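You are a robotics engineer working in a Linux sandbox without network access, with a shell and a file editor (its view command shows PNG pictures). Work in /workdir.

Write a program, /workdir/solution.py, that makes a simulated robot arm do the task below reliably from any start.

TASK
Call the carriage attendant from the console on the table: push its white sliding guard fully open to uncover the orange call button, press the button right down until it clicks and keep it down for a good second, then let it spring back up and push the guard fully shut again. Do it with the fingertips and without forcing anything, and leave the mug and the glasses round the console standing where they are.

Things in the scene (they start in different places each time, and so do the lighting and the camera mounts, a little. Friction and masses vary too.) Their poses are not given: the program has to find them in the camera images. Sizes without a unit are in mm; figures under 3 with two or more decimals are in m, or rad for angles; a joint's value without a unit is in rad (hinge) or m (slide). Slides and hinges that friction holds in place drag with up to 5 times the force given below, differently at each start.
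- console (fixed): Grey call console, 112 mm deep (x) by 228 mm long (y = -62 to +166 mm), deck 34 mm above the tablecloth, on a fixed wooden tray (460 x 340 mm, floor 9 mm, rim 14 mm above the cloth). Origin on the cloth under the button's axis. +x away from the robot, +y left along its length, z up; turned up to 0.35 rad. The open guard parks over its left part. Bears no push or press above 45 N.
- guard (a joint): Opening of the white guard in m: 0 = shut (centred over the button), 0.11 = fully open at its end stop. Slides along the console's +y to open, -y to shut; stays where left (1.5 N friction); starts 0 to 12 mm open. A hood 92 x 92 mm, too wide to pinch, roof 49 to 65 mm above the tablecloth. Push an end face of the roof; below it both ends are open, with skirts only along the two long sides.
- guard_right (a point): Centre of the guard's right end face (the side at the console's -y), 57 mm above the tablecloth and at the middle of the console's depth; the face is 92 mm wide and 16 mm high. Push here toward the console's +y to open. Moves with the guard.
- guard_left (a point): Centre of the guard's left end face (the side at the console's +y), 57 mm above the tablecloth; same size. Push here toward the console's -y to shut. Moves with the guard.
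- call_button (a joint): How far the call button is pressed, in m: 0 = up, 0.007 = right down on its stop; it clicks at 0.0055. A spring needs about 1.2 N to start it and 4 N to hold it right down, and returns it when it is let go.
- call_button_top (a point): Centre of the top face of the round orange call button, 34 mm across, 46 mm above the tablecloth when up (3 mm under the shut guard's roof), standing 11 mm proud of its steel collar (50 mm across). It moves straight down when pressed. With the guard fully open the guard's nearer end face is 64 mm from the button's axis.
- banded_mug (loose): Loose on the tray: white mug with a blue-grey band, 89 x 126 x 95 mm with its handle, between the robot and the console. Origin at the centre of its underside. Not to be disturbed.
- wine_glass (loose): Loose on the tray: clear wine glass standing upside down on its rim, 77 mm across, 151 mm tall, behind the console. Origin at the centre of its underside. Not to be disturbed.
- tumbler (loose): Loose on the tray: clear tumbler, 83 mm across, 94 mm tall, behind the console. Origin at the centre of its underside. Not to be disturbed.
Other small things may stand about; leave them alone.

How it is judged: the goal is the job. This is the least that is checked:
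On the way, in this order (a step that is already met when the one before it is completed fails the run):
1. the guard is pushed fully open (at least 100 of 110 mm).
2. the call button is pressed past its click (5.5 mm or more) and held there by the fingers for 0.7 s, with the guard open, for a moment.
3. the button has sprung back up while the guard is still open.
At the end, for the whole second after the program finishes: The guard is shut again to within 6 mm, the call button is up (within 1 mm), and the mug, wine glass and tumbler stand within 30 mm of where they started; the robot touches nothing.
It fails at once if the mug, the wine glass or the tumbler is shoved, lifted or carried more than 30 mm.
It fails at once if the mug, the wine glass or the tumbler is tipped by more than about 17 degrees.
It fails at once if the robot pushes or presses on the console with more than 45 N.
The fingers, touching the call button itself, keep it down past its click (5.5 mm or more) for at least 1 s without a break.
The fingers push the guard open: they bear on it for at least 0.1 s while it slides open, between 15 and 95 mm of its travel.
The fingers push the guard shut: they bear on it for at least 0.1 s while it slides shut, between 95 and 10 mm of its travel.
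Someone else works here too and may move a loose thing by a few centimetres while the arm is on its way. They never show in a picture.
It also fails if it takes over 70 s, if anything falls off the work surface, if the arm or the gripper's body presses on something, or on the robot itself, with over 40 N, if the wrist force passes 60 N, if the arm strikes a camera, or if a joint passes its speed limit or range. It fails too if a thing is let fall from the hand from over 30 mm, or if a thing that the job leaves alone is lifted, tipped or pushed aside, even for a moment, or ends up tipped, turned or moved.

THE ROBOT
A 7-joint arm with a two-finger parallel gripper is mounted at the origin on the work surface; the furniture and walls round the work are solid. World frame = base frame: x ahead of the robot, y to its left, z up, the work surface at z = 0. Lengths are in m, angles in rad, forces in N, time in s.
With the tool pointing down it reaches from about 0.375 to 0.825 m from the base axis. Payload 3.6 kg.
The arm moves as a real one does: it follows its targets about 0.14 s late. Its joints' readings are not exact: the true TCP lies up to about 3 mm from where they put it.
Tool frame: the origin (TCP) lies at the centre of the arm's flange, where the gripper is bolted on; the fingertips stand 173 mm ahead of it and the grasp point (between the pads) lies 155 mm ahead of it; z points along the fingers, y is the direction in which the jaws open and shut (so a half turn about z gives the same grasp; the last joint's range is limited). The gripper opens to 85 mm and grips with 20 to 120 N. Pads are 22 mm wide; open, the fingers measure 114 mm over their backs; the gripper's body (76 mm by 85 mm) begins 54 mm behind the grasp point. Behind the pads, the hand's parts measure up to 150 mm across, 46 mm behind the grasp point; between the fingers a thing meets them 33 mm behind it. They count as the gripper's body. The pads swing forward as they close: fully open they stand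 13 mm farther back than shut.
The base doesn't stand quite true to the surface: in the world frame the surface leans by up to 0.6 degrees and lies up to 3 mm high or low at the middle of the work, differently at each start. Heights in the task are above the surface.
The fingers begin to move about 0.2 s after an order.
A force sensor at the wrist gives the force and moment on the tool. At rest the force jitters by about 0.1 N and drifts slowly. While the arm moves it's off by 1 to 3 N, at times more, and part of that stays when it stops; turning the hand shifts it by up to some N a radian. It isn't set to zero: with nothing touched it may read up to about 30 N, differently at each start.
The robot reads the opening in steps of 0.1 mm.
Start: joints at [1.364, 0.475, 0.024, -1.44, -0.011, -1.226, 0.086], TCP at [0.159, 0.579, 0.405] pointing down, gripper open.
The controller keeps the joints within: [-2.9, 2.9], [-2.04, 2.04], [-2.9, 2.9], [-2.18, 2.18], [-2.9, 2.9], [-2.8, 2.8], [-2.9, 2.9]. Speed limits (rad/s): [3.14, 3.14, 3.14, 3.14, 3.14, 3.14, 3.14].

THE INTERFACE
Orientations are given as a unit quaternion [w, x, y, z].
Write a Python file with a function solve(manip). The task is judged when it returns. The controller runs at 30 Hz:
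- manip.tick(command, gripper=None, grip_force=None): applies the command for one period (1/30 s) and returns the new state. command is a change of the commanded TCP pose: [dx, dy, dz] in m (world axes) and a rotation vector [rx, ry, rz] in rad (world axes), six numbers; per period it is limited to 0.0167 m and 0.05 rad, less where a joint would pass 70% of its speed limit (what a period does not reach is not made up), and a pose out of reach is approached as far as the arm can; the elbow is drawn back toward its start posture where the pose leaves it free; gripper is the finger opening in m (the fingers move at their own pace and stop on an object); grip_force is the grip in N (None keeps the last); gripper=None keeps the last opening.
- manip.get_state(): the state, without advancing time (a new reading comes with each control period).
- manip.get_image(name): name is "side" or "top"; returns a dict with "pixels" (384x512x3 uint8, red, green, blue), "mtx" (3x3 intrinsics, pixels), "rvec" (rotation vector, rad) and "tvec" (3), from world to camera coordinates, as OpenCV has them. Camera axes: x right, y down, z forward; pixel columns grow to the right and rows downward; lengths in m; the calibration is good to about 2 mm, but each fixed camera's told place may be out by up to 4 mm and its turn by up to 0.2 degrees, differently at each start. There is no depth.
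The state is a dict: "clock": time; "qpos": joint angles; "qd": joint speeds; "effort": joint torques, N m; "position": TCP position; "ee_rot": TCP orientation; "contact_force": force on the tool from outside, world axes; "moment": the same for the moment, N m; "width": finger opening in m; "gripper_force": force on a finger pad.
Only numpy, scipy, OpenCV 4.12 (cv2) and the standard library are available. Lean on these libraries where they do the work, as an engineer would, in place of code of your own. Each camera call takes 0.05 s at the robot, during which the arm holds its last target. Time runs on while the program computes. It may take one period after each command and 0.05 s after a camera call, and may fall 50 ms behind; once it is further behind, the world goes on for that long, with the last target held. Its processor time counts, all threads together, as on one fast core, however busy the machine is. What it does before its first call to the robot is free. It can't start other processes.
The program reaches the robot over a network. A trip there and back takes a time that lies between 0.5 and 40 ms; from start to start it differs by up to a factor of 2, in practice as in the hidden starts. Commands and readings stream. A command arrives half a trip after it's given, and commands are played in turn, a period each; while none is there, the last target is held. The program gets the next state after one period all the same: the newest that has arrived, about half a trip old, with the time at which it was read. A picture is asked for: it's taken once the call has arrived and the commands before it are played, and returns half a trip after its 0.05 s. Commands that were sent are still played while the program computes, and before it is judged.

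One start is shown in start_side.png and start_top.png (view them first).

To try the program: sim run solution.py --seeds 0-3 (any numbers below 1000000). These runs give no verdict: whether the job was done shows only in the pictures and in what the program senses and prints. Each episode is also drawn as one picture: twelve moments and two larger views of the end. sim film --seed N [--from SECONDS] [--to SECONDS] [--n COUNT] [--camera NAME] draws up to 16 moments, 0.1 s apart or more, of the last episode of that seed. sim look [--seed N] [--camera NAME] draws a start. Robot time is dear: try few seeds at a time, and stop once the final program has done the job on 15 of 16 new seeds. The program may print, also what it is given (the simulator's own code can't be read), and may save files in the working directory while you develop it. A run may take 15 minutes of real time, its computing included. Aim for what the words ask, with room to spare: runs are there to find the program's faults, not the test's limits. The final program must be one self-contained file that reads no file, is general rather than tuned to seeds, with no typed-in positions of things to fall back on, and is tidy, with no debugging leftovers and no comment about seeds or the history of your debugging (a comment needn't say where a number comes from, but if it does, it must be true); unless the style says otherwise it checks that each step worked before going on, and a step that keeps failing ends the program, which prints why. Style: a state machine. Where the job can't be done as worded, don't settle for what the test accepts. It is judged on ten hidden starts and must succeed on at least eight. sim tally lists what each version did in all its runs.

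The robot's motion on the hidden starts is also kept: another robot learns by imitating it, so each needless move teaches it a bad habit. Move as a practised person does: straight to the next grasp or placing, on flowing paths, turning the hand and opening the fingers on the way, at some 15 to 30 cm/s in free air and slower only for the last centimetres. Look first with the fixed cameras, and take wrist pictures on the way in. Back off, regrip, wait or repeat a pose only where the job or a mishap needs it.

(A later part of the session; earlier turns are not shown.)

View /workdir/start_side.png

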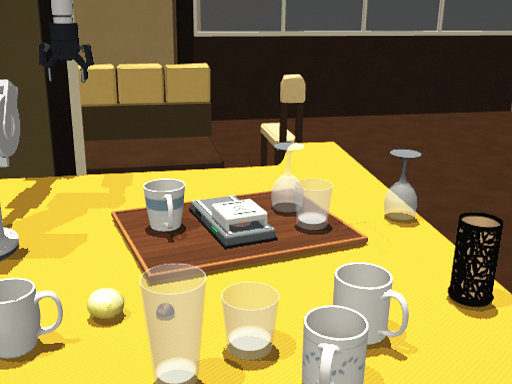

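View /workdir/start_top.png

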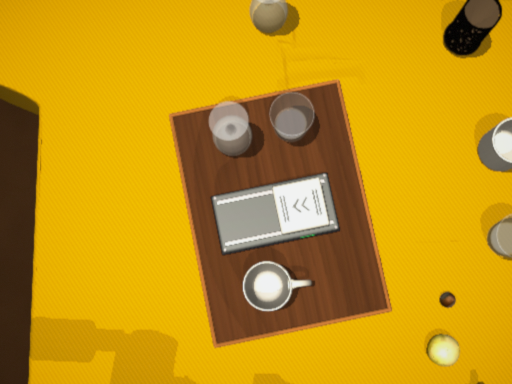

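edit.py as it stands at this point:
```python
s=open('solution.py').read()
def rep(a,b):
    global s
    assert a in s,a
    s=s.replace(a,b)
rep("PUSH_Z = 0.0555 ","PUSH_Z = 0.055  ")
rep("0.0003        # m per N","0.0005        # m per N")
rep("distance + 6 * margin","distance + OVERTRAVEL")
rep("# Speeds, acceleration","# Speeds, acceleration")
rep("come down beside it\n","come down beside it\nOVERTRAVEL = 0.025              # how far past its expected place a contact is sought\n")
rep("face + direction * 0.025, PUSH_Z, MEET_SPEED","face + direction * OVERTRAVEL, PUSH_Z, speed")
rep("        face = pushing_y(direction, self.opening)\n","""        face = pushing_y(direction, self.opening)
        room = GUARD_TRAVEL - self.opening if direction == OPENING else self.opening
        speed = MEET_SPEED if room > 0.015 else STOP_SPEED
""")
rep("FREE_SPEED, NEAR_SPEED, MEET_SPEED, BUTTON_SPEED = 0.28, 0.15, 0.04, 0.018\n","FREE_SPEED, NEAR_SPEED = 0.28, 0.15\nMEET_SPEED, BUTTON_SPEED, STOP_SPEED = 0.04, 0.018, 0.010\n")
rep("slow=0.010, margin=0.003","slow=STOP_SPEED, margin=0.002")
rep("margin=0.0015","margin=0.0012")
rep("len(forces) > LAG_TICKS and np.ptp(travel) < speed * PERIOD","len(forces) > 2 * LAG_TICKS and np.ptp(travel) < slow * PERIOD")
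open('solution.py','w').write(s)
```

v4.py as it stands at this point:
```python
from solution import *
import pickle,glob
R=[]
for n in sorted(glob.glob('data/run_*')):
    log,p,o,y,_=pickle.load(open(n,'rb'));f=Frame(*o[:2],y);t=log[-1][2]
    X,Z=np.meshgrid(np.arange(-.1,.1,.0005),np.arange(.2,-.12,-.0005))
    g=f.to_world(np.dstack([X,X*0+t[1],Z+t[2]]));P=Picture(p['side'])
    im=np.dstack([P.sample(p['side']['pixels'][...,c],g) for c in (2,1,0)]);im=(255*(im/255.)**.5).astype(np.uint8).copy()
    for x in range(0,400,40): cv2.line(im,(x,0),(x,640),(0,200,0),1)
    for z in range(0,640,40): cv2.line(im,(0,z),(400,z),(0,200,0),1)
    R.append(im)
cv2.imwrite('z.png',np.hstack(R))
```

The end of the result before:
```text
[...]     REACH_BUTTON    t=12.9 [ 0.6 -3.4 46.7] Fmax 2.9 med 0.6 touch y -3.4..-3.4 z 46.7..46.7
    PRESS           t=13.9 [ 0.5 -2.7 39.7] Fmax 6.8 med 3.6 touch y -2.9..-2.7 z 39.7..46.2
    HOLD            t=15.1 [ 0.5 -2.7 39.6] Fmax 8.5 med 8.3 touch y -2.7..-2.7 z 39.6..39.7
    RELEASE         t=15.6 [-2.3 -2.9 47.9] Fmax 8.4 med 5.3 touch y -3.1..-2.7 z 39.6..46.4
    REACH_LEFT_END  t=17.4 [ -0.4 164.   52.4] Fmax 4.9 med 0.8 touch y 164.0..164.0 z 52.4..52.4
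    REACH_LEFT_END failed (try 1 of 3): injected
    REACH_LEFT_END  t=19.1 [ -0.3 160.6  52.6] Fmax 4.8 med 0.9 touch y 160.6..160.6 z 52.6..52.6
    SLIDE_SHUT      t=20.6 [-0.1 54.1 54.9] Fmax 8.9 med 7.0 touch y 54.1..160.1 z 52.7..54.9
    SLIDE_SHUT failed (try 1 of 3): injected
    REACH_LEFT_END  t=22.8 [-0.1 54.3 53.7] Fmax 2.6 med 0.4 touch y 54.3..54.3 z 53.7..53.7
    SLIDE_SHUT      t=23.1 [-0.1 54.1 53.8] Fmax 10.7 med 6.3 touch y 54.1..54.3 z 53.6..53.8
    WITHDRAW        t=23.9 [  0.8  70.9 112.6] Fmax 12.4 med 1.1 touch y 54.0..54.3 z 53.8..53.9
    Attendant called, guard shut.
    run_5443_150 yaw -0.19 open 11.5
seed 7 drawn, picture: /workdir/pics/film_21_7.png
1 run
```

```bash
cd /workdir; cat > v5.py <<'E'
from solution import *
import pickle,glob
R=[]
for n in sorted(glob.glob('data/run_*')):
    log,p,o,y,_=pickle.load(open(n,'rb'));f=Frame(*o[:2],y);P=Picture(p['top'])
    g=f.to_world(grid(np.arange(.07,-.07,-.0005),np.arange(.06,-.08,-.0005),ROOF_Z))
    im=np.dstack([P.sample(p['top']['pixels'][...,c],g) for c in (2,1,0)]).copy()
    cv2.line(im,(212,0),(212,280),(0,0,255),1);cv2.line(im,(200,0),(200,40),(0,255,0),1)
    M=np.array([l[3] for l in log]);pl=np.full((200,280,3),255,np.uint8)
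    cv2.rectangle(pl,(190-46,200-65),(190+46,200-49),(0,160,0));cv2.rectangle(pl,(80-46,200-65),(80+46,200-49),(0,160,0));cv2.rectangle(pl,(173,154),(207,166),(0,120,255))
    cv2.polylines(pl,[np.c_[190-M[:,1]*1000,200-M[:,2]*1000].round().astype(np.int32)],False,(0,0,0),1,cv2.LINE_AA)
    R.append(np.vstack([im,pl]))
cv2.imwrite('z.png',np.hstack(R))
E
python3 v5.py; sed -n 1,62p solution.py; sed -n '/^class Hand/,$p' solution.py; awk 'length>100' solution.py
```

View /workdir/z.png

View /workdir/pics/film_20_3.png

```text
"""Call the attendant: slide the guard open, hold the button down, slide the guard shut.

The console is found in one picture from the top camera; the rest is done by touch with the
shut fingertips. The jaws lie across the console, so the pads' flat sides push the guard, and
the lowered hand keeps to the console's centre line, between the mug and the glasses.
Units: m, rad, N, s.
"""
from collections import Counter, deque
from enum import Enum, auto

import cv2
import numpy as np
from scipy.ndimage import gaussian_filter1d, map_coordinates
from scipy.optimize import least_squares
from scipy.spatial.transform import Rotation

# The console, in its own frame.
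DECK_HALF_DEPTH = 0.056
DECK_RIGHT, DECK_LEFT = -0.062, 0.166
DECK_Z = 0.034
GUARD_HALF = 0.046
GUARD_TRAVEL = 0.110
ROOF_Z = 0.065
BUTTON_RADIUS = 0.017
BUTTON_Z = 0.046
BUTTON_CLICK, BUTTON_TRAVEL = 0.0055, 0.007
OPENING, SHUTTING = 1, -1       # the directions of the two pushes along y

# The robot.
PERIOD = 1 / 30
LAG_TICKS = 5                   # from a command to the reading that shows it
TIP_AHEAD = 0.173
PAD_HALF_WIDTH = 0.011
GRIP_FORCE = 40.0

# Fingertip heights and clearances.
PUSH_Z = 0.055                  # above the button, below the roof's top edge
OVER_GUARD_Z = 0.090
OVER_MUG_Z = 0.150
STANDOFF = 0.016                # gap to an end face as the fingers come down beside it
OVERTRAVEL = 0.025              # how far past its expected place a contact is sought

# Speeds, acceleration, forces and patience.
FREE_SPEED, NEAR_SPEED = 0.28, 0.15
MEET_SPEED, BUTTON_SPEED, STOP_SPEED = 0.04, 0.018, 0.010
ACCELERATION = 0.7
PAD_TOUCH = 0.15
STOP_FORCE = 2.5                # rise over the running force that marks an end stop
HOLD_FORCE = 6.0
HOLD_COMPLIANCE = 0.0005        # m per N
FORCE_LIMIT = 25.0
HOLD_TIME = 1.2
MAX_TRIES = 3

DOWN = np.array([0.0, 0.0, -1.0])


class StepFailed(Exception):
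    """A step did not have its intended effect."""


class Frame:
class Hand:
    """The shut, downward-pointing hand, steered by its fingertips in the world frame."""

    def __init__(self, manip):
        self.manip = manip
        self.state = manip.get_state()
        self.target = self.tip
        self.recent = deque([self.target] * (LAG_TICKS + 1), maxlen=LAG_TICKS + 1)
        self.tare = np.array(self.state["contact_force"])

    @property
    def rotation(self):
        return Rotation.from_quat(np.roll(self.state["ee_rot"], -1))

    @property
    def tip(self):
        return self.state["position"] + self.rotation.apply([0, 0, TIP_AHEAD])

    @property
    def yaw(self):
        x, y, _ = self.rotation.apply([1, 0, 0])
        return np.arctan2(y, x)

    @property
    def force(self):
        return self.state["contact_force"] - self.tare

    @property
    def touching(self):
        return self.state["gripper_force"] > PAD_TOUCH

    @property
    def speed(self):
        return np.linalg.norm(self.recent[-1] - self.recent[-2]) / PERIOD

    def path_error(self):
        """The way from the fingertips back to their path, at right angles to it."""
        error = self.recent[0] - self.tip
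        heading = self.recent[1] - self.recent[0]
        return error - heading * (heading @ error) / (heading @ heading + 1e-12)

    def step(self, target, turn=0.0, trim=0.0):
        """Spend one period going to target. The force is zeroed while nothing is touched."""
        command = np.r_[target - self.target + trim, 0, 0, turn]
        self.target = target
        self.recent.append(target)
        self.state = self.manip.tick(command, gripper=0.0, grip_force=GRIP_FORCE)
        if not self.touching:
            self.tare += 0.12 * np.clip(self.force, -2, 2)

    def check_force(self):
        if np.linalg.norm(self.force) > FORCE_LIMIT:
            raise StepFailed(f"met a resistance of {np.linalg.norm(self.force):.0f} N")

    def ease_off(self):
        """Take back the motion that was commanded but not yet made."""
        for point in (self.recent[3], self.recent[1]):
            self.step(point)
        self.recent.extend([self.target] * LAG_TICKS)

    def follow(self, legs, turn=0.0, end_speed=0.0, until=None, guarded=True):
        """Flow on along the legs, turning on the way. True if until() ended the move.

        High above the console, the arm's offset from its commanded pose is trimmed away.
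        """
        path = plan_path(self.target, legs, self.speed, end_speed)
        covered = np.cumsum(np.linalg.norm(np.diff(path, axis=0, prepend=[self.target]), axis=1))
        share = np.minimum(covered / (0.8 * covered[-1]), 1)
        turns = np.diff(turn * share ** 2 * (3 - 2 * share), prepend=0)
        for point, angle in zip(path, turns):
            self.step(point, angle, 0.03 * self.path_error() if point[2] > OVER_MUG_Z else 0.0)
            if guarded:
                self.check_force()
            if until and until():
                return True
        return False

    def push_to_stop(self, heading, distance, fast, slow, margin):
        """Push along heading to a stop expected within margin of distance, landing on it slowly."""
        start = self.tip
        forces, travel = deque(maxlen=20), deque([0.0], maxlen=3)
        while (self.target - start) @ heading < distance + OVERTRAVEL:
            to_come = (self.target - self.recent[0]) @ heading
            spare = max(distance - margin - travel[-1] - to_come, 0)
            speed = min(fast, self.speed + ACCELERATION * PERIOD, slow + 4.0 * spare)
            self.step(self.target + heading * speed * PERIOD)
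            self.check_force()
            forces.append(-self.force @ heading)
            travel.append((self.tip - start) @ heading)
            stalled = len(forces) > 2 * LAG_TICKS and np.ptp(travel) < slow * PERIOD
            if stalled and forces[-1] > np.median(forces) + STOP_FORCE:
                return
        raise StepFailed("no end stop was felt")


# ---------------------------------------------------------------- the job

class State(Enum):
    LOOK = auto()
    REACH_RIGHT_END = auto()
    SLIDE_OPEN = auto()
    REACH_BUTTON = auto()
    PRESS = auto()
    HOLD = auto()
    RELEASE = auto()
    REACH_LEFT_END = auto()
    SLIDE_SHUT = auto()
    WITHDRAW = auto()
    DONE = auto()
    FAILED = auto()


def pushing_y(direction, opening):
    """The fingertips' y while they push the guard in that direction at that opening."""
    return opening - direction * (GUARD_HALF + PAD_HALF_WIDTH)


class Job:
    """The state machine. Each state's method checks its own result and raises StepFailed."""

    def __init__(self, manip):
        self.manip = manip
        self.hand = Hand(manip)
        self.console = None         # its frame: first as seen, then corrected by touch
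        self.opening = None         # of the guard, as last seen or felt
        self.button_top = None      # height at which the button was first felt
        # state: (action, next state, state to try again from)
        self.table = {
            State.LOOK: (self.look, State.REACH_RIGHT_END, State.LOOK),
            State.REACH_RIGHT_END: (self.reach_right_end, State.SLIDE_OPEN, State.REACH_RIGHT_END),
            State.SLIDE_OPEN: (self.slide_open, State.REACH_BUTTON, State.REACH_RIGHT_END),
            State.REACH_BUTTON: (self.reach_button, State.PRESS, State.REACH_BUTTON),
            State.PRESS: (self.press, State.HOLD, State.REACH_BUTTON),
            State.HOLD: (self.hold, State.RELEASE, State.REACH_BUTTON),
            State.RELEASE: (self.release, State.REACH_LEFT_END, State.REACH_BUTTON),
            State.REACH_LEFT_END: (self.reach_left_end, State.SLIDE_SHUT, State.REACH_LEFT_END),
            State.SLIDE_SHUT: (self.slide_shut, State.WITHDRAW, State.REACH_LEFT_END),
            State.WITHDRAW: (self.withdraw, State.DONE, State.WITHDRAW),
        }

    def run(self):
        state, failures = State.LOOK, Counter()
        while state in self.table:
            action, onward, again = self.table[state]
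            try:
                action()
                state = onward
            except StepFailed as why:
                failures[state] += 1
                print(f"{state.name} failed (try {failures[state]} of {MAX_TRIES}): {why}")
                if state is not State.LOOK:
                    self.get_clear()
                state = again if failures[state] < MAX_TRIES else State.FAILED
        print("Attendant called, guard shut." if state is State.DONE else "Giving up.")

    # Moves in the console's frame. Legs are (y, z, speed, rounding), all over its centre line.

    @property
    def y(self):
        return self.console.to_local(self.hand.tip)[1]

    @property
    def z(self):
        return self.console.to_local(self.hand.tip)[2]

    def go(self, legs, **options):
        return self.hand.follow([(self.console.to_world([0, y, z]), speed, rounding)
                                 for y, z, speed, rounding in legs], **options)

    def get_clear(self):
        """After a mishap, give way to whatever pushes on the fingers and rise above the guard."""
        give = np.clip(0.002 * self.hand.force @ self.console.axes[:, 1], -0.008, 0.008)
        y, z = self.y + give, self.z
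        self.hand.ease_off()
        self.go([(y, z + 0.003, NEAR_SPEED, 0.004),
                 (y, max(OVER_GUARD_Z, z + 0.015), NEAR_SPEED, 0)], guarded=False)

    def meet_guard(self, direction, lead_in, turn=0.0):
        """After lead_in, come down beside an end face and touch it. Returns how far off it was."""
        face = pushing_y(direction, self.opening)
        room = GUARD_TRAVEL - self.opening if direction == OPENING else self.opening
        speed = MEET_SPEED if room > 0.015 else STOP_SPEED
        legs = lead_in + [(face - direction * STANDOFF, PUSH_Z, NEAR_SPEED, 0.008),
                          (face + direction * OVERTRAVEL, PUSH_Z, speed, 0)]
        if not self.go(legs, turn=turn, until=lambda: self.hand.touching and self.z < OVER_MUG_Z):
            raise StepFailed("the guard's end face was not felt")
        if self.z > PUSH_Z + 0.006:
            raise StepFailed("the fingers touched something before they were beside the guard")
        return self.y - face

    def slide_guard(self, direction, goal):
        """Push the guard to its end stop at opening goal. Returns how far off the stop was."""
        stop = pushing_y(direction, goal)
        try:
            self.hand.push_to_stop(direction * self.console.axes[:, 1], direction * (stop - self.y),
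                                   fast=NEAR_SPEED, slow=STOP_SPEED, margin=0.002)
        finally:
            self.opening = goal + self.y - stop
        short = direction * (goal - self.opening)
        if short > 0.004:
            raise StepFailed(f"the guard stuck {short * 1000:.0f} mm before its end stop")
        self.opening = goal
        return self.y - stop

    # The states.

    def look(self):
        top = Picture(self.manip.get_image("top"))
        score, rough = match_console(top)
        if score < 0.5:
            raise StepFailed("the console was not found in the top picture")
        self.console = fit_console(top, fit_console(top, rough))
        contrast, self.opening = measure_guard(top, self.console)
        if contrast < 1.0:
            raise StepFailed("the guard was not found on the console")

    def reach_right_end(self):
        lead_in = [(pushing_y(OPENING, self.opening) - STANDOFF, OVER_GUARD_Z, FREE_SPEED, 0.022)]
        if self.z > OVER_MUG_Z:
            lead_in.insert(0, (DECK_LEFT / 2, OVER_MUG_Z, FREE_SPEED, 0.10))
        turn = (self.console.yaw - self.hand.yaw) % np.pi - np.pi / 2
        self.console.shift([0, self.meet_guard(OPENING, lead_in, turn), 0])

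    def slide_open(self):
        self.console.shift([0, self.slide_guard(OPENING, GUARD_TRAVEL), 0])

    def reach_button(self):
        self.go([(0, PUSH_Z + 0.007, FREE_SPEED, 0.006), (0, PUSH_Z - 0.001, MEET_SPEED, 0)],
                end_speed=BUTTON_SPEED)
        if not self.go([(0, DECK_Z, BUTTON_SPEED, 0)], until=lambda: self.hand.touching):
            raise StepFailed("the button was not felt")
        self.button_top = self.z

    def press(self):
        self.hand.push_to_stop(DOWN, BUTTON_TRAVEL, fast=BUTTON_SPEED, slow=0.003, margin=0.0012)
        depth = self.button_top - self.z
        if depth < BUTTON_CLICK:
            raise StepFailed(f"the button gave only {depth * 1000:.1f} mm")
        self.console.shift([0, 0, self.z - (BUTTON_Z - BUTTON_TRAVEL)])

    def hold(self):
        """Keep the button on its stop, yielding like a spring so that no force builds up."""
        rest, give = self.hand.target, 0.0
        for _ in range(round(HOLD_TIME / PERIOD)):
            give += 0.5 * (HOLD_COMPLIANCE * (self.hand.force[2] - HOLD_FORCE) - give)
            self.hand.step(rest - DOWN * give)
            self.hand.check_force()
            if not self.hand.touching or BUTTON_Z - self.z < BUTTON_CLICK:
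                raise StepFailed("the button did not stay down")

    def release(self):
        """Lift gently, and feel the button follow the fingertips up."""
        self.go([(0, ROOF_Z, MEET_SPEED, 0)], until=lambda: not self.hand.touching)
        if self.hand.touching or self.z < BUTTON_Z - 0.0015:
            raise StepFailed("the button did not spring back up")

    def reach_left_end(self):
        lead_in = [(pushing_y(SHUTTING, self.opening) + STANDOFF, OVER_GUARD_Z, FREE_SPEED, 0.022)]
        if self.z < ROOF_Z:
            lead_in.insert(0, (0, OVER_GUARD_Z, FREE_SPEED, 0.03))
        self.opening += self.meet_guard(SHUTTING, lead_in)

    def slide_shut(self):
        self.slide_guard(SHUTTING, 0.0)

    def withdraw(self):
        self.go([(self.y + 0.008, self.z + 0.004, NEAR_SPEED, 0.008),
                 (self.y + 0.020, self.z + 0.070, FREE_SPEED, 0)])
        if self.hand.touching:
            raise StepFailed("the fingers still touch something")


def solve(manip):
    Job(manip).run()
```

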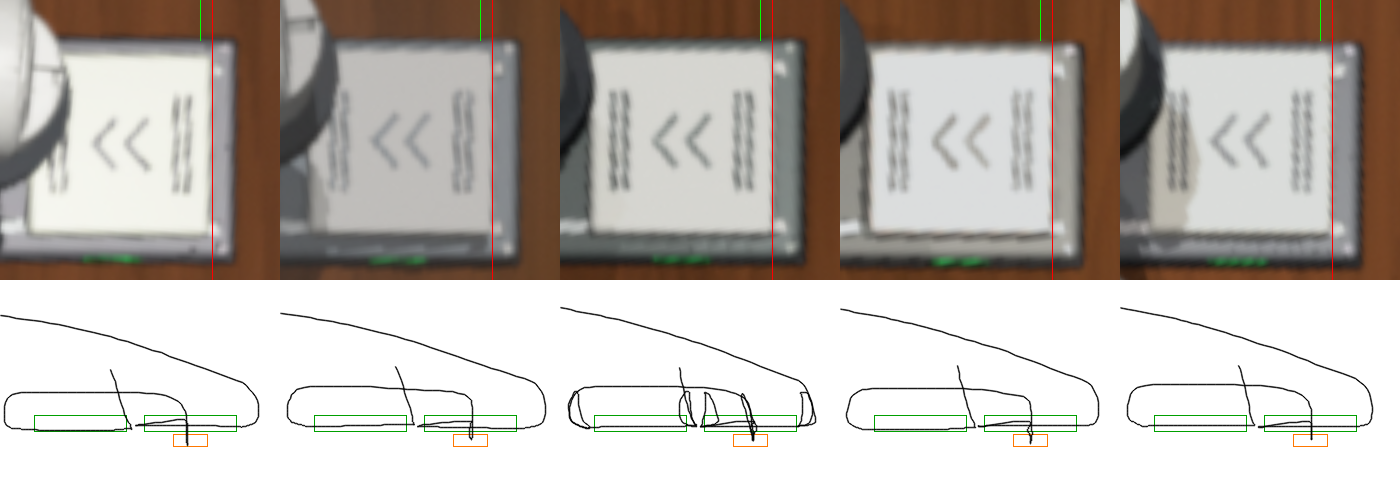

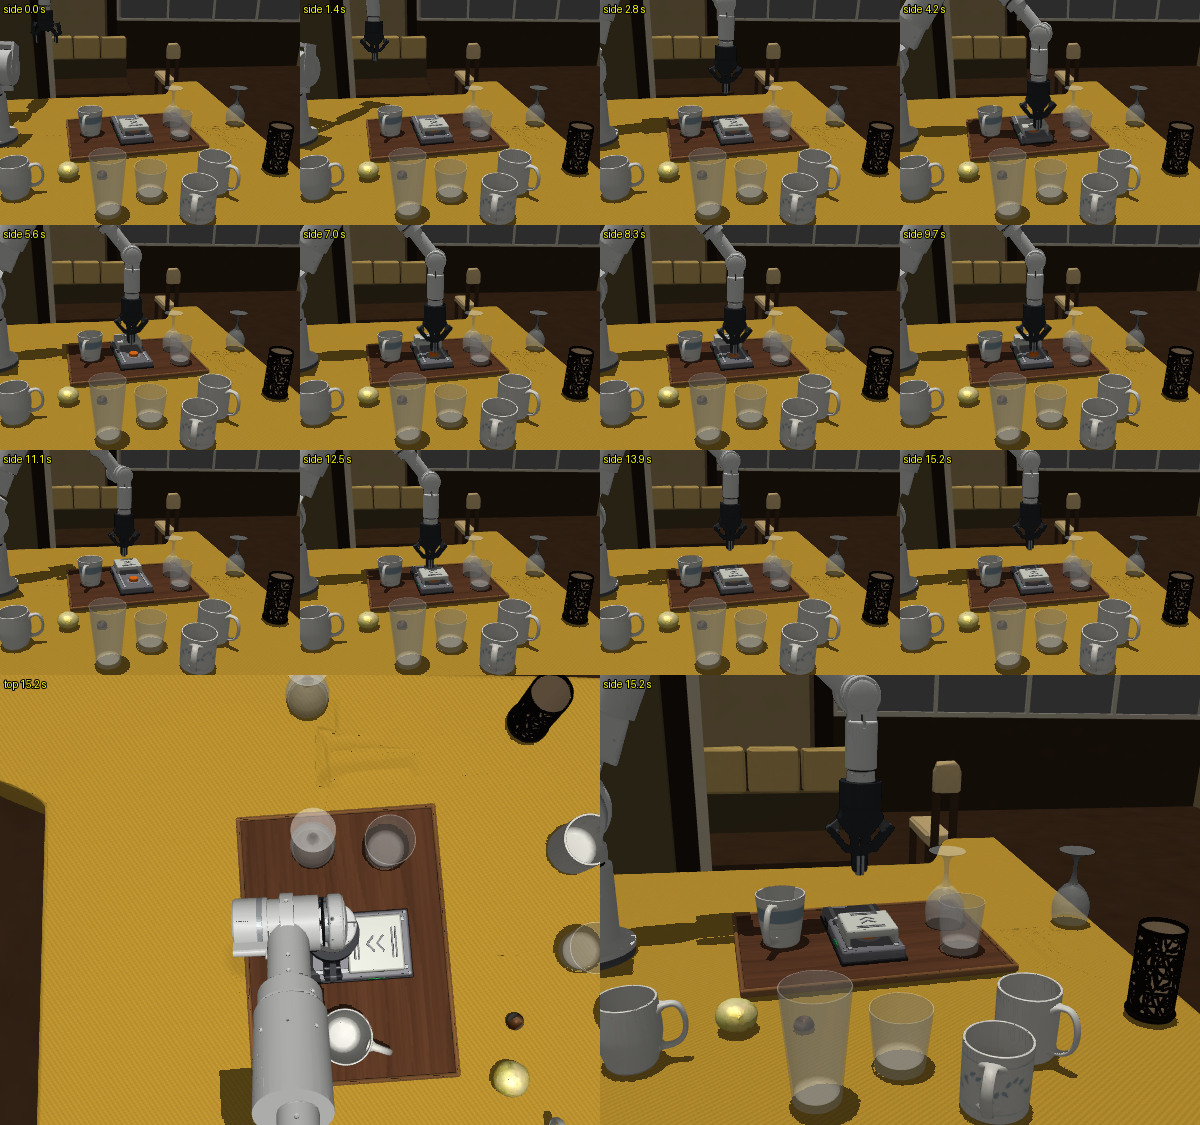

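```bash
cd /workdir; cat > edit.py <<'E'
s=open('solution.py').read()
def rep(a,b):
    global s
    assert a in s,a
    s=s.replace(a,b)
rep("BUTTON_RADIUS = 0.017\n","")
rep("        stop = pushing_y(direction, goal)\n","        start, stop = self.y, pushing_y(direction, goal)\n")
rep("direction * (stop - self.y),","direction * (stop - start),")
rep("        self.opening = goal\n","        self.opening = goal\n        print(f\"Guard slid {(self.y - start) * 1000:+.0f} mm to its end stop.\")\n")
rep("        self.console.shift([0, 0, self.z","        print(f\"Button pressed {depth * 1000:.1f} mm to its stop.\")\n        self.console.shift([0, 0, self.z")
rep("until=lambda: self.hand.touching and self.z < OVER_MUG_Z","until=lambda: self.z < OVER_MUG_Z and self.hand.touching")
open('solution.py','w').write(s)
E
python3 edit.py; (cat solution.py; cat <<'E'
def solve(manip):
    top=Picture(manip.get_image('top'));s,r=match_console(top);f=fit_console(top,fit_console(top,r));c,o=measure_guard(top,f)
    print('R score %.2f contrast %.1f open %.1f  xy %.3f %.3f yaw %.2f  fit moved %.1f mm'%(s,c,o*1e3,*f.origin[:2],f.yaw,1e3*np.linalg.norm(f.origin-r.origin)))
E
) > look.py; sim run look.py --seeds 20-35 | grep 'R score'
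```

```text
    R score 0.83 contrast 11.1 open 10.0  xy 0.506 -0.056 yaw 0.02  fit moved 0.3 mm
    R score 0.87 contrast 9.1 open 3.0  xy 0.563 -0.025 yaw -0.28  fit moved 1.2 mm
    R score 0.91 contrast 7.7 open 5.0  xy 0.516 -0.091 yaw 0.11  fit moved 2.2 mm
    R score 0.90 contrast 10.3 open 7.0  xy 0.551 -0.026 yaw -0.27  fit moved 1.2 mm
    R score 0.91 contrast 5.0 open 0.0  xy 0.510 -0.053 yaw 0.01  fit moved 1.3 mm
    R score 0.84 contrast 9.5 open 7.5  xy 0.495 -0.120 yaw -0.08  fit moved 3.3 mm
    R score 0.88 contrast 6.7 open 6.5  xy 0.526 -0.081 yaw 0.15  fit moved 2.2 mm
    R score 0.90 contrast 8.0 open 9.0  xy 0.553 -0.074 yaw -0.12  fit moved 3.0 mm
    R score 0.90 contrast 6.8 open 1.5  xy 0.566 0.018 yaw -0.32  fit moved 2.2 mm
    R score 0.91 contrast 7.9 open 10.5  xy 0.484 -0.042 yaw -0.15  fit moved 1.1 mm
    R score 0.91 contrast 10.4 open 7.5  xy 0.500 -0.058 yaw 0.07  fit moved 2.2 mm
    R score 0.89 contrast 8.7 open 3.5  xy 0.575 -0.108 yaw -0.02  fit moved 0.7 mm
    R score 0.90 contrast 6.3 open 4.5  xy 0.497 -0.027 yaw -0.12  fit moved 3.3 mm
    R score 0.92 contrast 11.7 open 10.0  xy 0.525 -0.034 yaw -0.17  fit moved 1.5 mm
    R score 0.90 contrast 8.6 open 11.0  xy 0.479 0.006 yaw 0.11  fit moved 2.0 mm
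    R score 0.89 contrast 7.4 open 0.0  xy 0.513 -0.050 yaw 0.32  fit moved 1.0 mm
```

```bash
cd /workdir; sim run solution.py --seeds 100-107
```

```text
seed 100: ran (15.49 s)
  peaks (forces smoothed over 0.04 s; joint_speed as a share of its limit): {'wrist_N': 11.68, 'joint_speed': 0.19}
  printed:
    Guard slid +98 mm to its end stop.
    Button pressed 7.1 mm to its stop.
    Guard slid -110 mm to its end stop.
    Attendant called, guard shut.
seed 101: ran (15.57 s)
  peaks (forces smoothed over 0.04 s; joint_speed as a share of its limit): {'wrist_N': 11.6, 'joint_speed': 0.26}
  printed:
    Guard slid +105 mm to its end stop.
    Button pressed 7.0 mm to its stop.
    Guard slid -110 mm to its end stop.
    Attendant called, guard shut.
seed 102: ran (14.87 s)
  peaks (forces smoothed over 0.04 s; joint_speed as a share of its limit): {'wrist_N': 13.32, 'joint_speed': 0.23}
  printed:
    Guard slid +99 mm to its end stop.
    Button pressed 7.1 mm to its stop.
    Guard slid -110 mm to its end stop.
    Attendant called, guard shut.
seed 103: ran (14.74 s)
  peaks (forces smoothed over 0.04 s; joint_speed as a share of its limit): {'wrist_N': 12.54, 'joint_speed': 0.32}
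  printed:
    Guard slid +107 mm to its end stop.
    Button pressed 6.8 mm to its stop.
    Guard slid -110 mm to its end stop.
    Attendant called, guard shut.
seed 104: ran (14.96 s)
  peaks (forces smoothed over 0.04 s; joint_speed as a share of its limit): {'wrist_N': 13.37, 'joint_speed': 0.19}
  printed:
    Guard slid +106 mm to its end stop.
    Button pressed 6.6 mm to its stop.
    Guard slid -110 mm to its end stop.
    Attendant called, guard shut.
seed 105: ran (14.09 s)
  peaks (forces smoothed over 0.04 s; joint_speed as a share of its limit): {'wrist_N': 11.43, 'joint_speed': 0.24}
  printed:
    Guard slid +104 mm to its end stop.
    Button pressed 7.0 mm to its stop.
    Guard slid -110 mm to its end stop.
    Attendant called, guard shut.
seed 106: ran (15.46 s)
  peaks (forces smoothed over 0.04 s; joint_speed as a share of its limit): {'wrist_N': 13.06, 'joint_speed': 0.25}
  printed:
    Guard slid +101 mm to its end stop.
    Button pressed 6.8 mm to its stop.
    Guard slid -110 mm to its end stop.
    Attendant called, guard shut.
seed 107: ran (14.8 s)
  peaks (forces smoothed over 0.04 s; joint_speed as a share of its limit): {'wrist_N': 11.83, 'joint_speed': 0.29}
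  printed:
    Guard slid +106 mm to its end stop.
    Button pressed 6.7 mm to its stop.
    Guard slid -110 mm to its end stop.
    Attendant called, guard shut.
seed 100 drawn, picture: /workdir/pics/film_45_100.png
seed 101 drawn, picture: /workdir/pics/film_45_101.png
seed 102 drawn, picture: /workdir/pics/film_45_102.png
seed 103 drawn, picture: /workdir/pics/film_45_103.png
seed 104 drawn, picture: /workdir/pics/film_45_104.png
seed 105 drawn, picture: /workdir/pics/film_45_105.png
seed 106 drawn, picture: /workdir/pics/film_45_106.png
seed 107 drawn, picture: /workdir/pics/film_45_107.png
8 run
```

```bash
cd /workdir; ls pics | grep -q '_115.png' || sim run solution.py --seeds 108-115
cat > v6.py <<'E'
import cv2,glob,numpy as np
for k in (0,1):
    rows=[]
    for s in range(100+8*k,108+8*k):
        im=cv2.imread(glob.glob(f'pics/film_*_{s}.png')[0])
        t=lambda i:cv2.resize(im[(i//4)*225+65:(i//4)*225+165,(i%4)*300+65:(i%4)*300+235],(306,180),interpolation=cv2.INTER_CUBIC)
        r=np.hstack([t(0),t(3),t(8),t(11),cv2.resize(im[715:1115,140:540],(180,180),interpolation=cv2.INTER_AREA)])
        cv2.putText(r,str(s),(3,172),0,.6,(255,255,255),2);rows.append(r)
    cv2.imwrite(f'z{k}.png',np.vstack(rows))
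E
python3 v6.py; sim tally
```

View /workdir/z0.png

View /workdir/z1.png

```text
seed 108: ran (15.16 s)
  peaks (forces smoothed over 0.04 s; joint_speed as a share of its limit): {'wrist_N': 11.9, 'joint_speed': 0.23}
  printed:
    Guard slid +105 mm to its end stop.
    Button pressed 6.5 mm to its stop.
    Guard slid -110 mm to its end stop.
    Attendant called, guard shut.
seed 109: ran (14.63 s)
  peaks (forces smoothed over 0.04 s; joint_speed as a share of its limit): {'wrist_N': 13.41, 'joint_speed': 0.23}
  printed:
    Guard slid +99 mm to its end stop.
    Button pressed 6.5 mm to its stop.
    Guard slid -110 mm to its end stop.
    Attendant called, guard shut.
seed 110: ran (14.89 s)
  peaks (forces smoothed over 0.04 s; joint_speed as a share of its limit): {'wrist_N': 13.78, 'joint_speed': 0.25}
  printed:
    Guard slid +105 mm to its end stop.
    Button pressed 6.5 mm to its stop.
    Guard slid -110 mm to its end stop.
    Attendant called, guard shut.
seed 111: ran (14.67 s)
  peaks (forces smoothed over 0.04 s; joint_speed as a share of its limit): {'wrist_N': 14.33, 'joint_speed': 0.3}
  printed:
    Guard slid +106 mm to its end stop.
    Button pressed 6.5 mm to its stop.
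    Guard slid -110 mm to its end stop.
    Attendant called, guard shut.
seed 112: ran (14.83 s)
  peaks (forces smoothed over 0.04 s; joint_speed as a share of its limit): {'wrist_N': 12.44, 'joint_speed': 0.19}
  printed:
    Guard slid +108 mm to its end stop.
    Button pressed 6.9 mm to its stop.
    Guard slid -110 mm to its end stop.
    Attendant called, guard shut.
seed 113: ran (14.89 s)
  peaks (forces smoothed over 0.04 s; joint_speed as a share of its limit): {'wrist_N': 12.63, 'joint_speed': 0.29}
  printed:
    Guard slid +100 mm to its end stop.
    Button pressed 7.0 mm to its stop.
    Guard slid -110 mm to its end stop.
    Attendant called, guard shut.
seed 114: ran (14.92 s)
  peaks (forces smoothed over 0.04 s; joint_speed as a share of its limit): {'wrist_N': 12.64, 'joint_speed': 0.29}
  printed:
    Guard slid +100 mm to its end stop.
    Button pressed 7.0 mm to its stop.
    Guard slid -110 mm to its end stop.
    Attendant called, guard shut.
seed 115: ran (15.14 s)
  peaks (forces smoothed over 0.04 s; joint_speed as a share of its limit): {'wrist_N': 11.24, 'joint_speed': 0.29}
  printed:
    Guard slid +102 mm to its end stop.
    Button pressed 7.0 mm to its stop.
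    Guard slid -110 mm to its end stop.
    Attendant called, guard shut.
seed 108 drawn, picture: /workdir/pics/film_53_108.png
seed 109 drawn, picture: /workdir/pics/film_53_109.png
seed 110 drawn, picture: /workdir/pics/film_53_110.png
seed 111 drawn, picture: /workdir/pics/film_53_111.png
seed 112 drawn, picture: /workdir/pics/film_53_112.png
seed 113 drawn, picture: /workdir/pics/film_53_113.png
seed 114 drawn, picture: /workdir/pics/film_53_114.png
seed 115 drawn, picture: /workdir/pics/film_53_115.png
8 run
version 1, grab.py: 8 runs, on seeds 0-7; peak wrist force 0 N, highest fall 0 mm, largest shift of a thing to be left alone 0 mm
version 2, exp.py: 1 runs, on seeds 0; peak wrist force 44 N, highest fall 0 mm, largest shift of a thing to be left alone 0 mm
version 3, dev.py: 1 runs, on seeds 0; peak wrist force 28 N, highest fall 0 mm, largest shift of a thing to be left alone 0 mm
version 4, dev.py: 3 runs, on seeds 0-2; peak wrist force 30 N, highest fall 0 mm, largest shift of a thing to be left alone 0 mm
version 5, dev.py: 3 runs, on seeds 0-2; peak wrist force 16 N, highest fall 0 mm, largest shift of a thing to be left alone 0 mm
version 6, dev.py: 4 runs, on seeds 3-6; peak wrist force 13 N, highest fall 0 mm, largest shift of a thing to be left alone 0 mm
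version 7, fault.py: 1 runs, on seeds 7; peak wrist force 12 N, highest fall 0 mm, largest shift of a thing to be left alone 0 mm
version 8, look.py: 16 runs, on seeds 20-35; peak wrist force 0 N, highest fall 0 mm, largest shift of a thing to be left alone 0 mm
version 9, solution.py as it stands: 16 runs, on seeds 100-115; peak wrist force 14 N, highest fall 0 mm, largest shift of a thing to be left alone 0 mm
```

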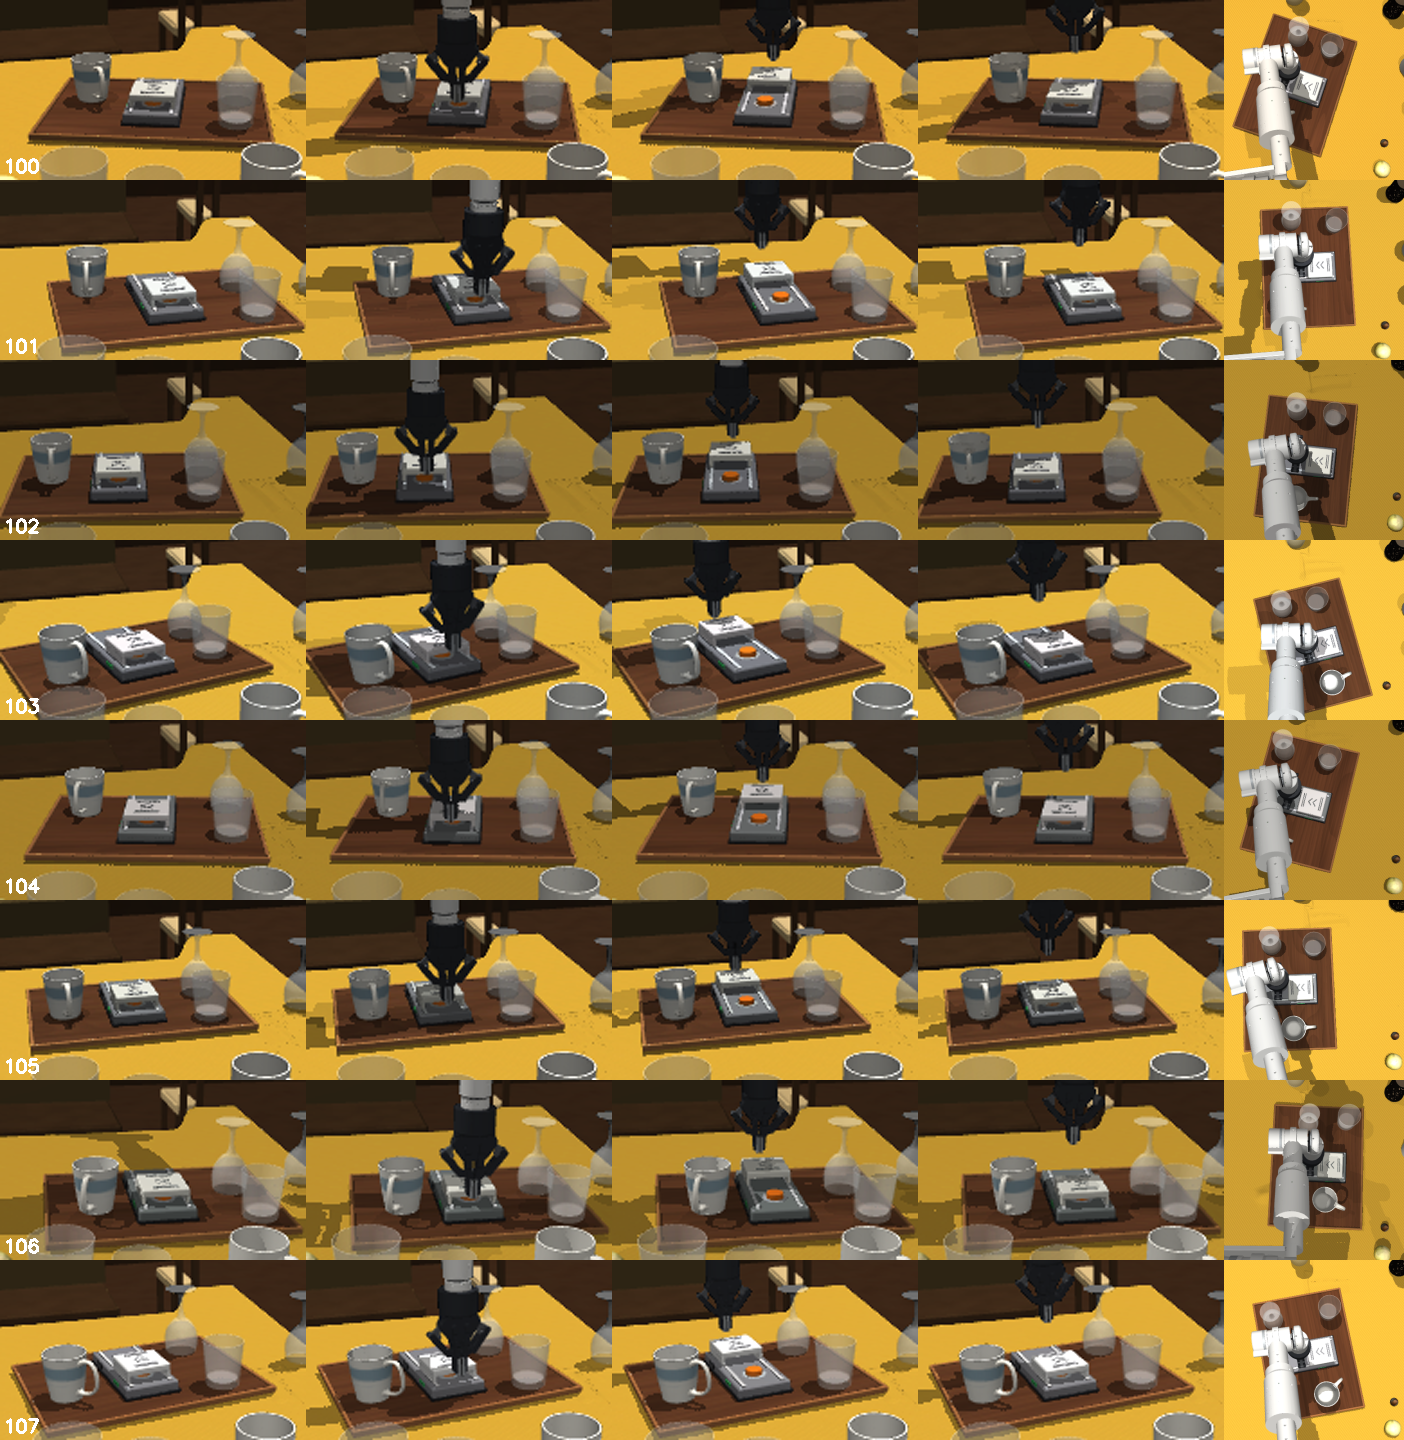

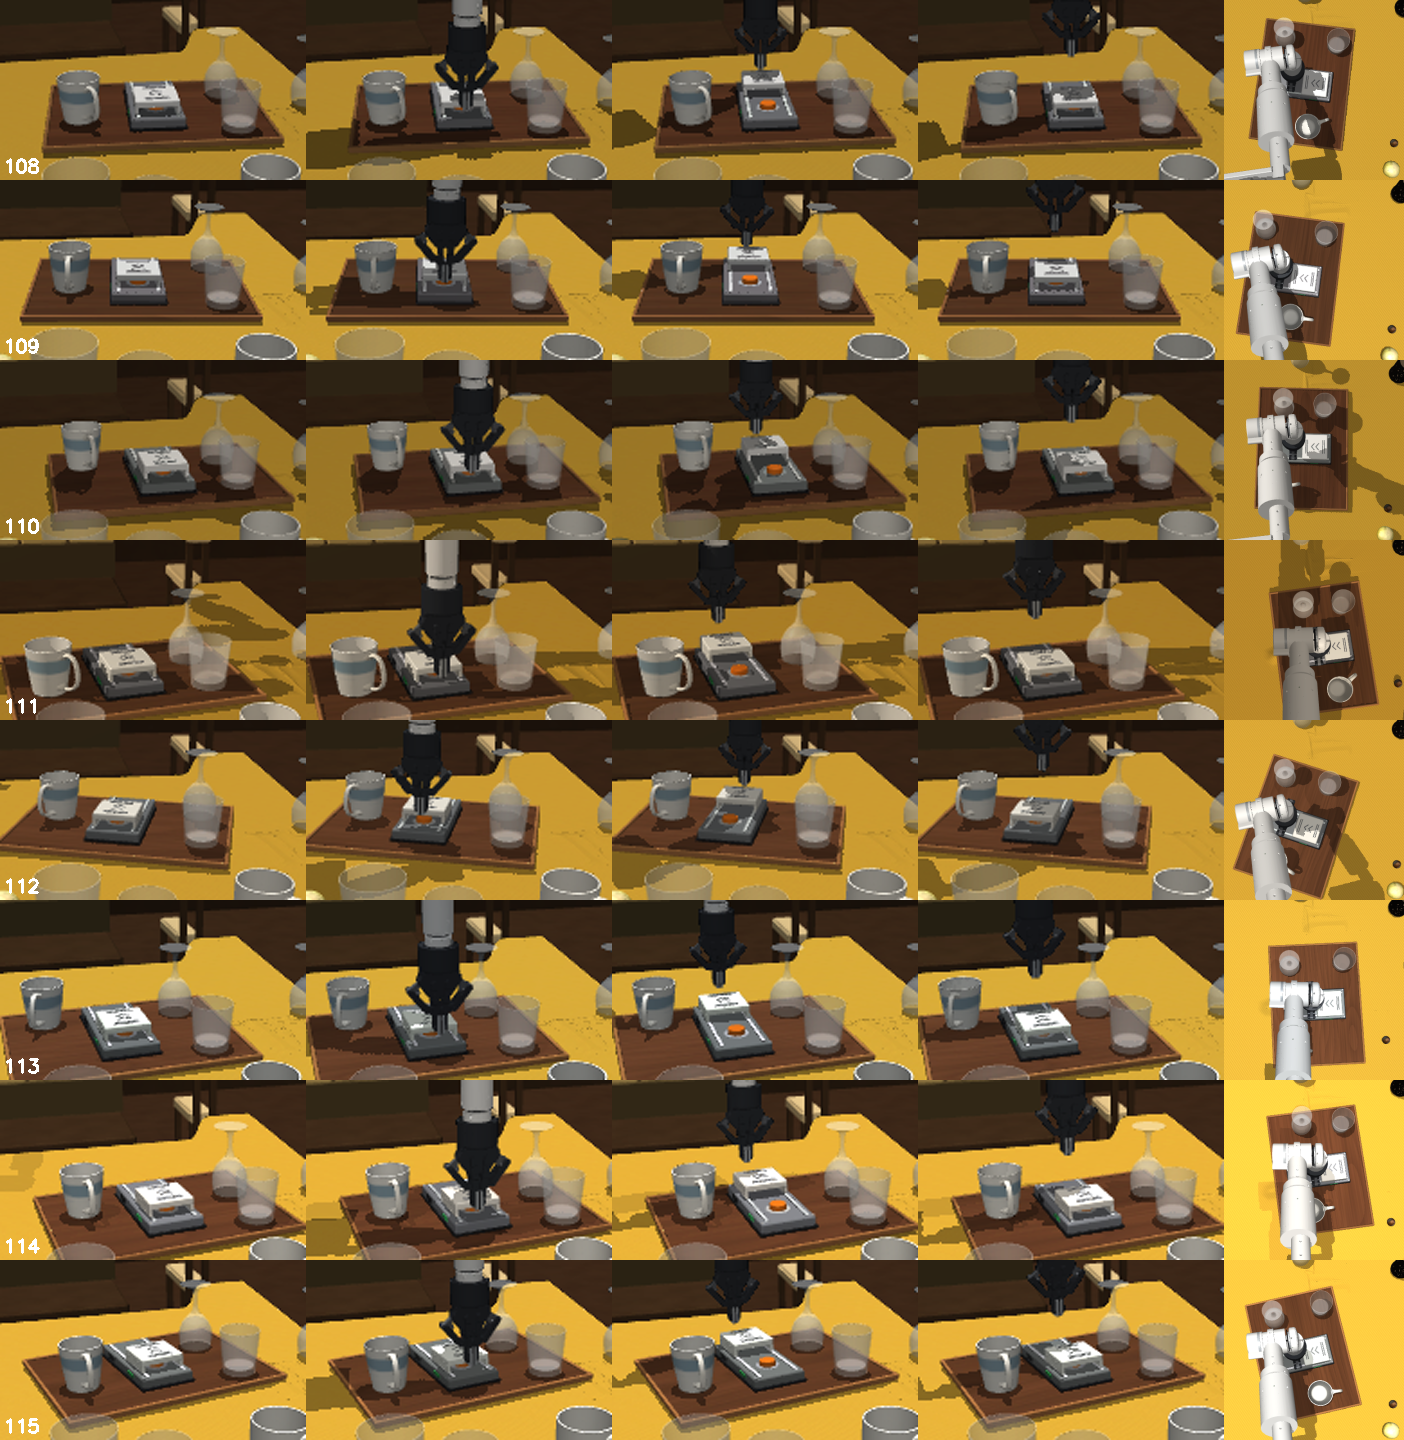

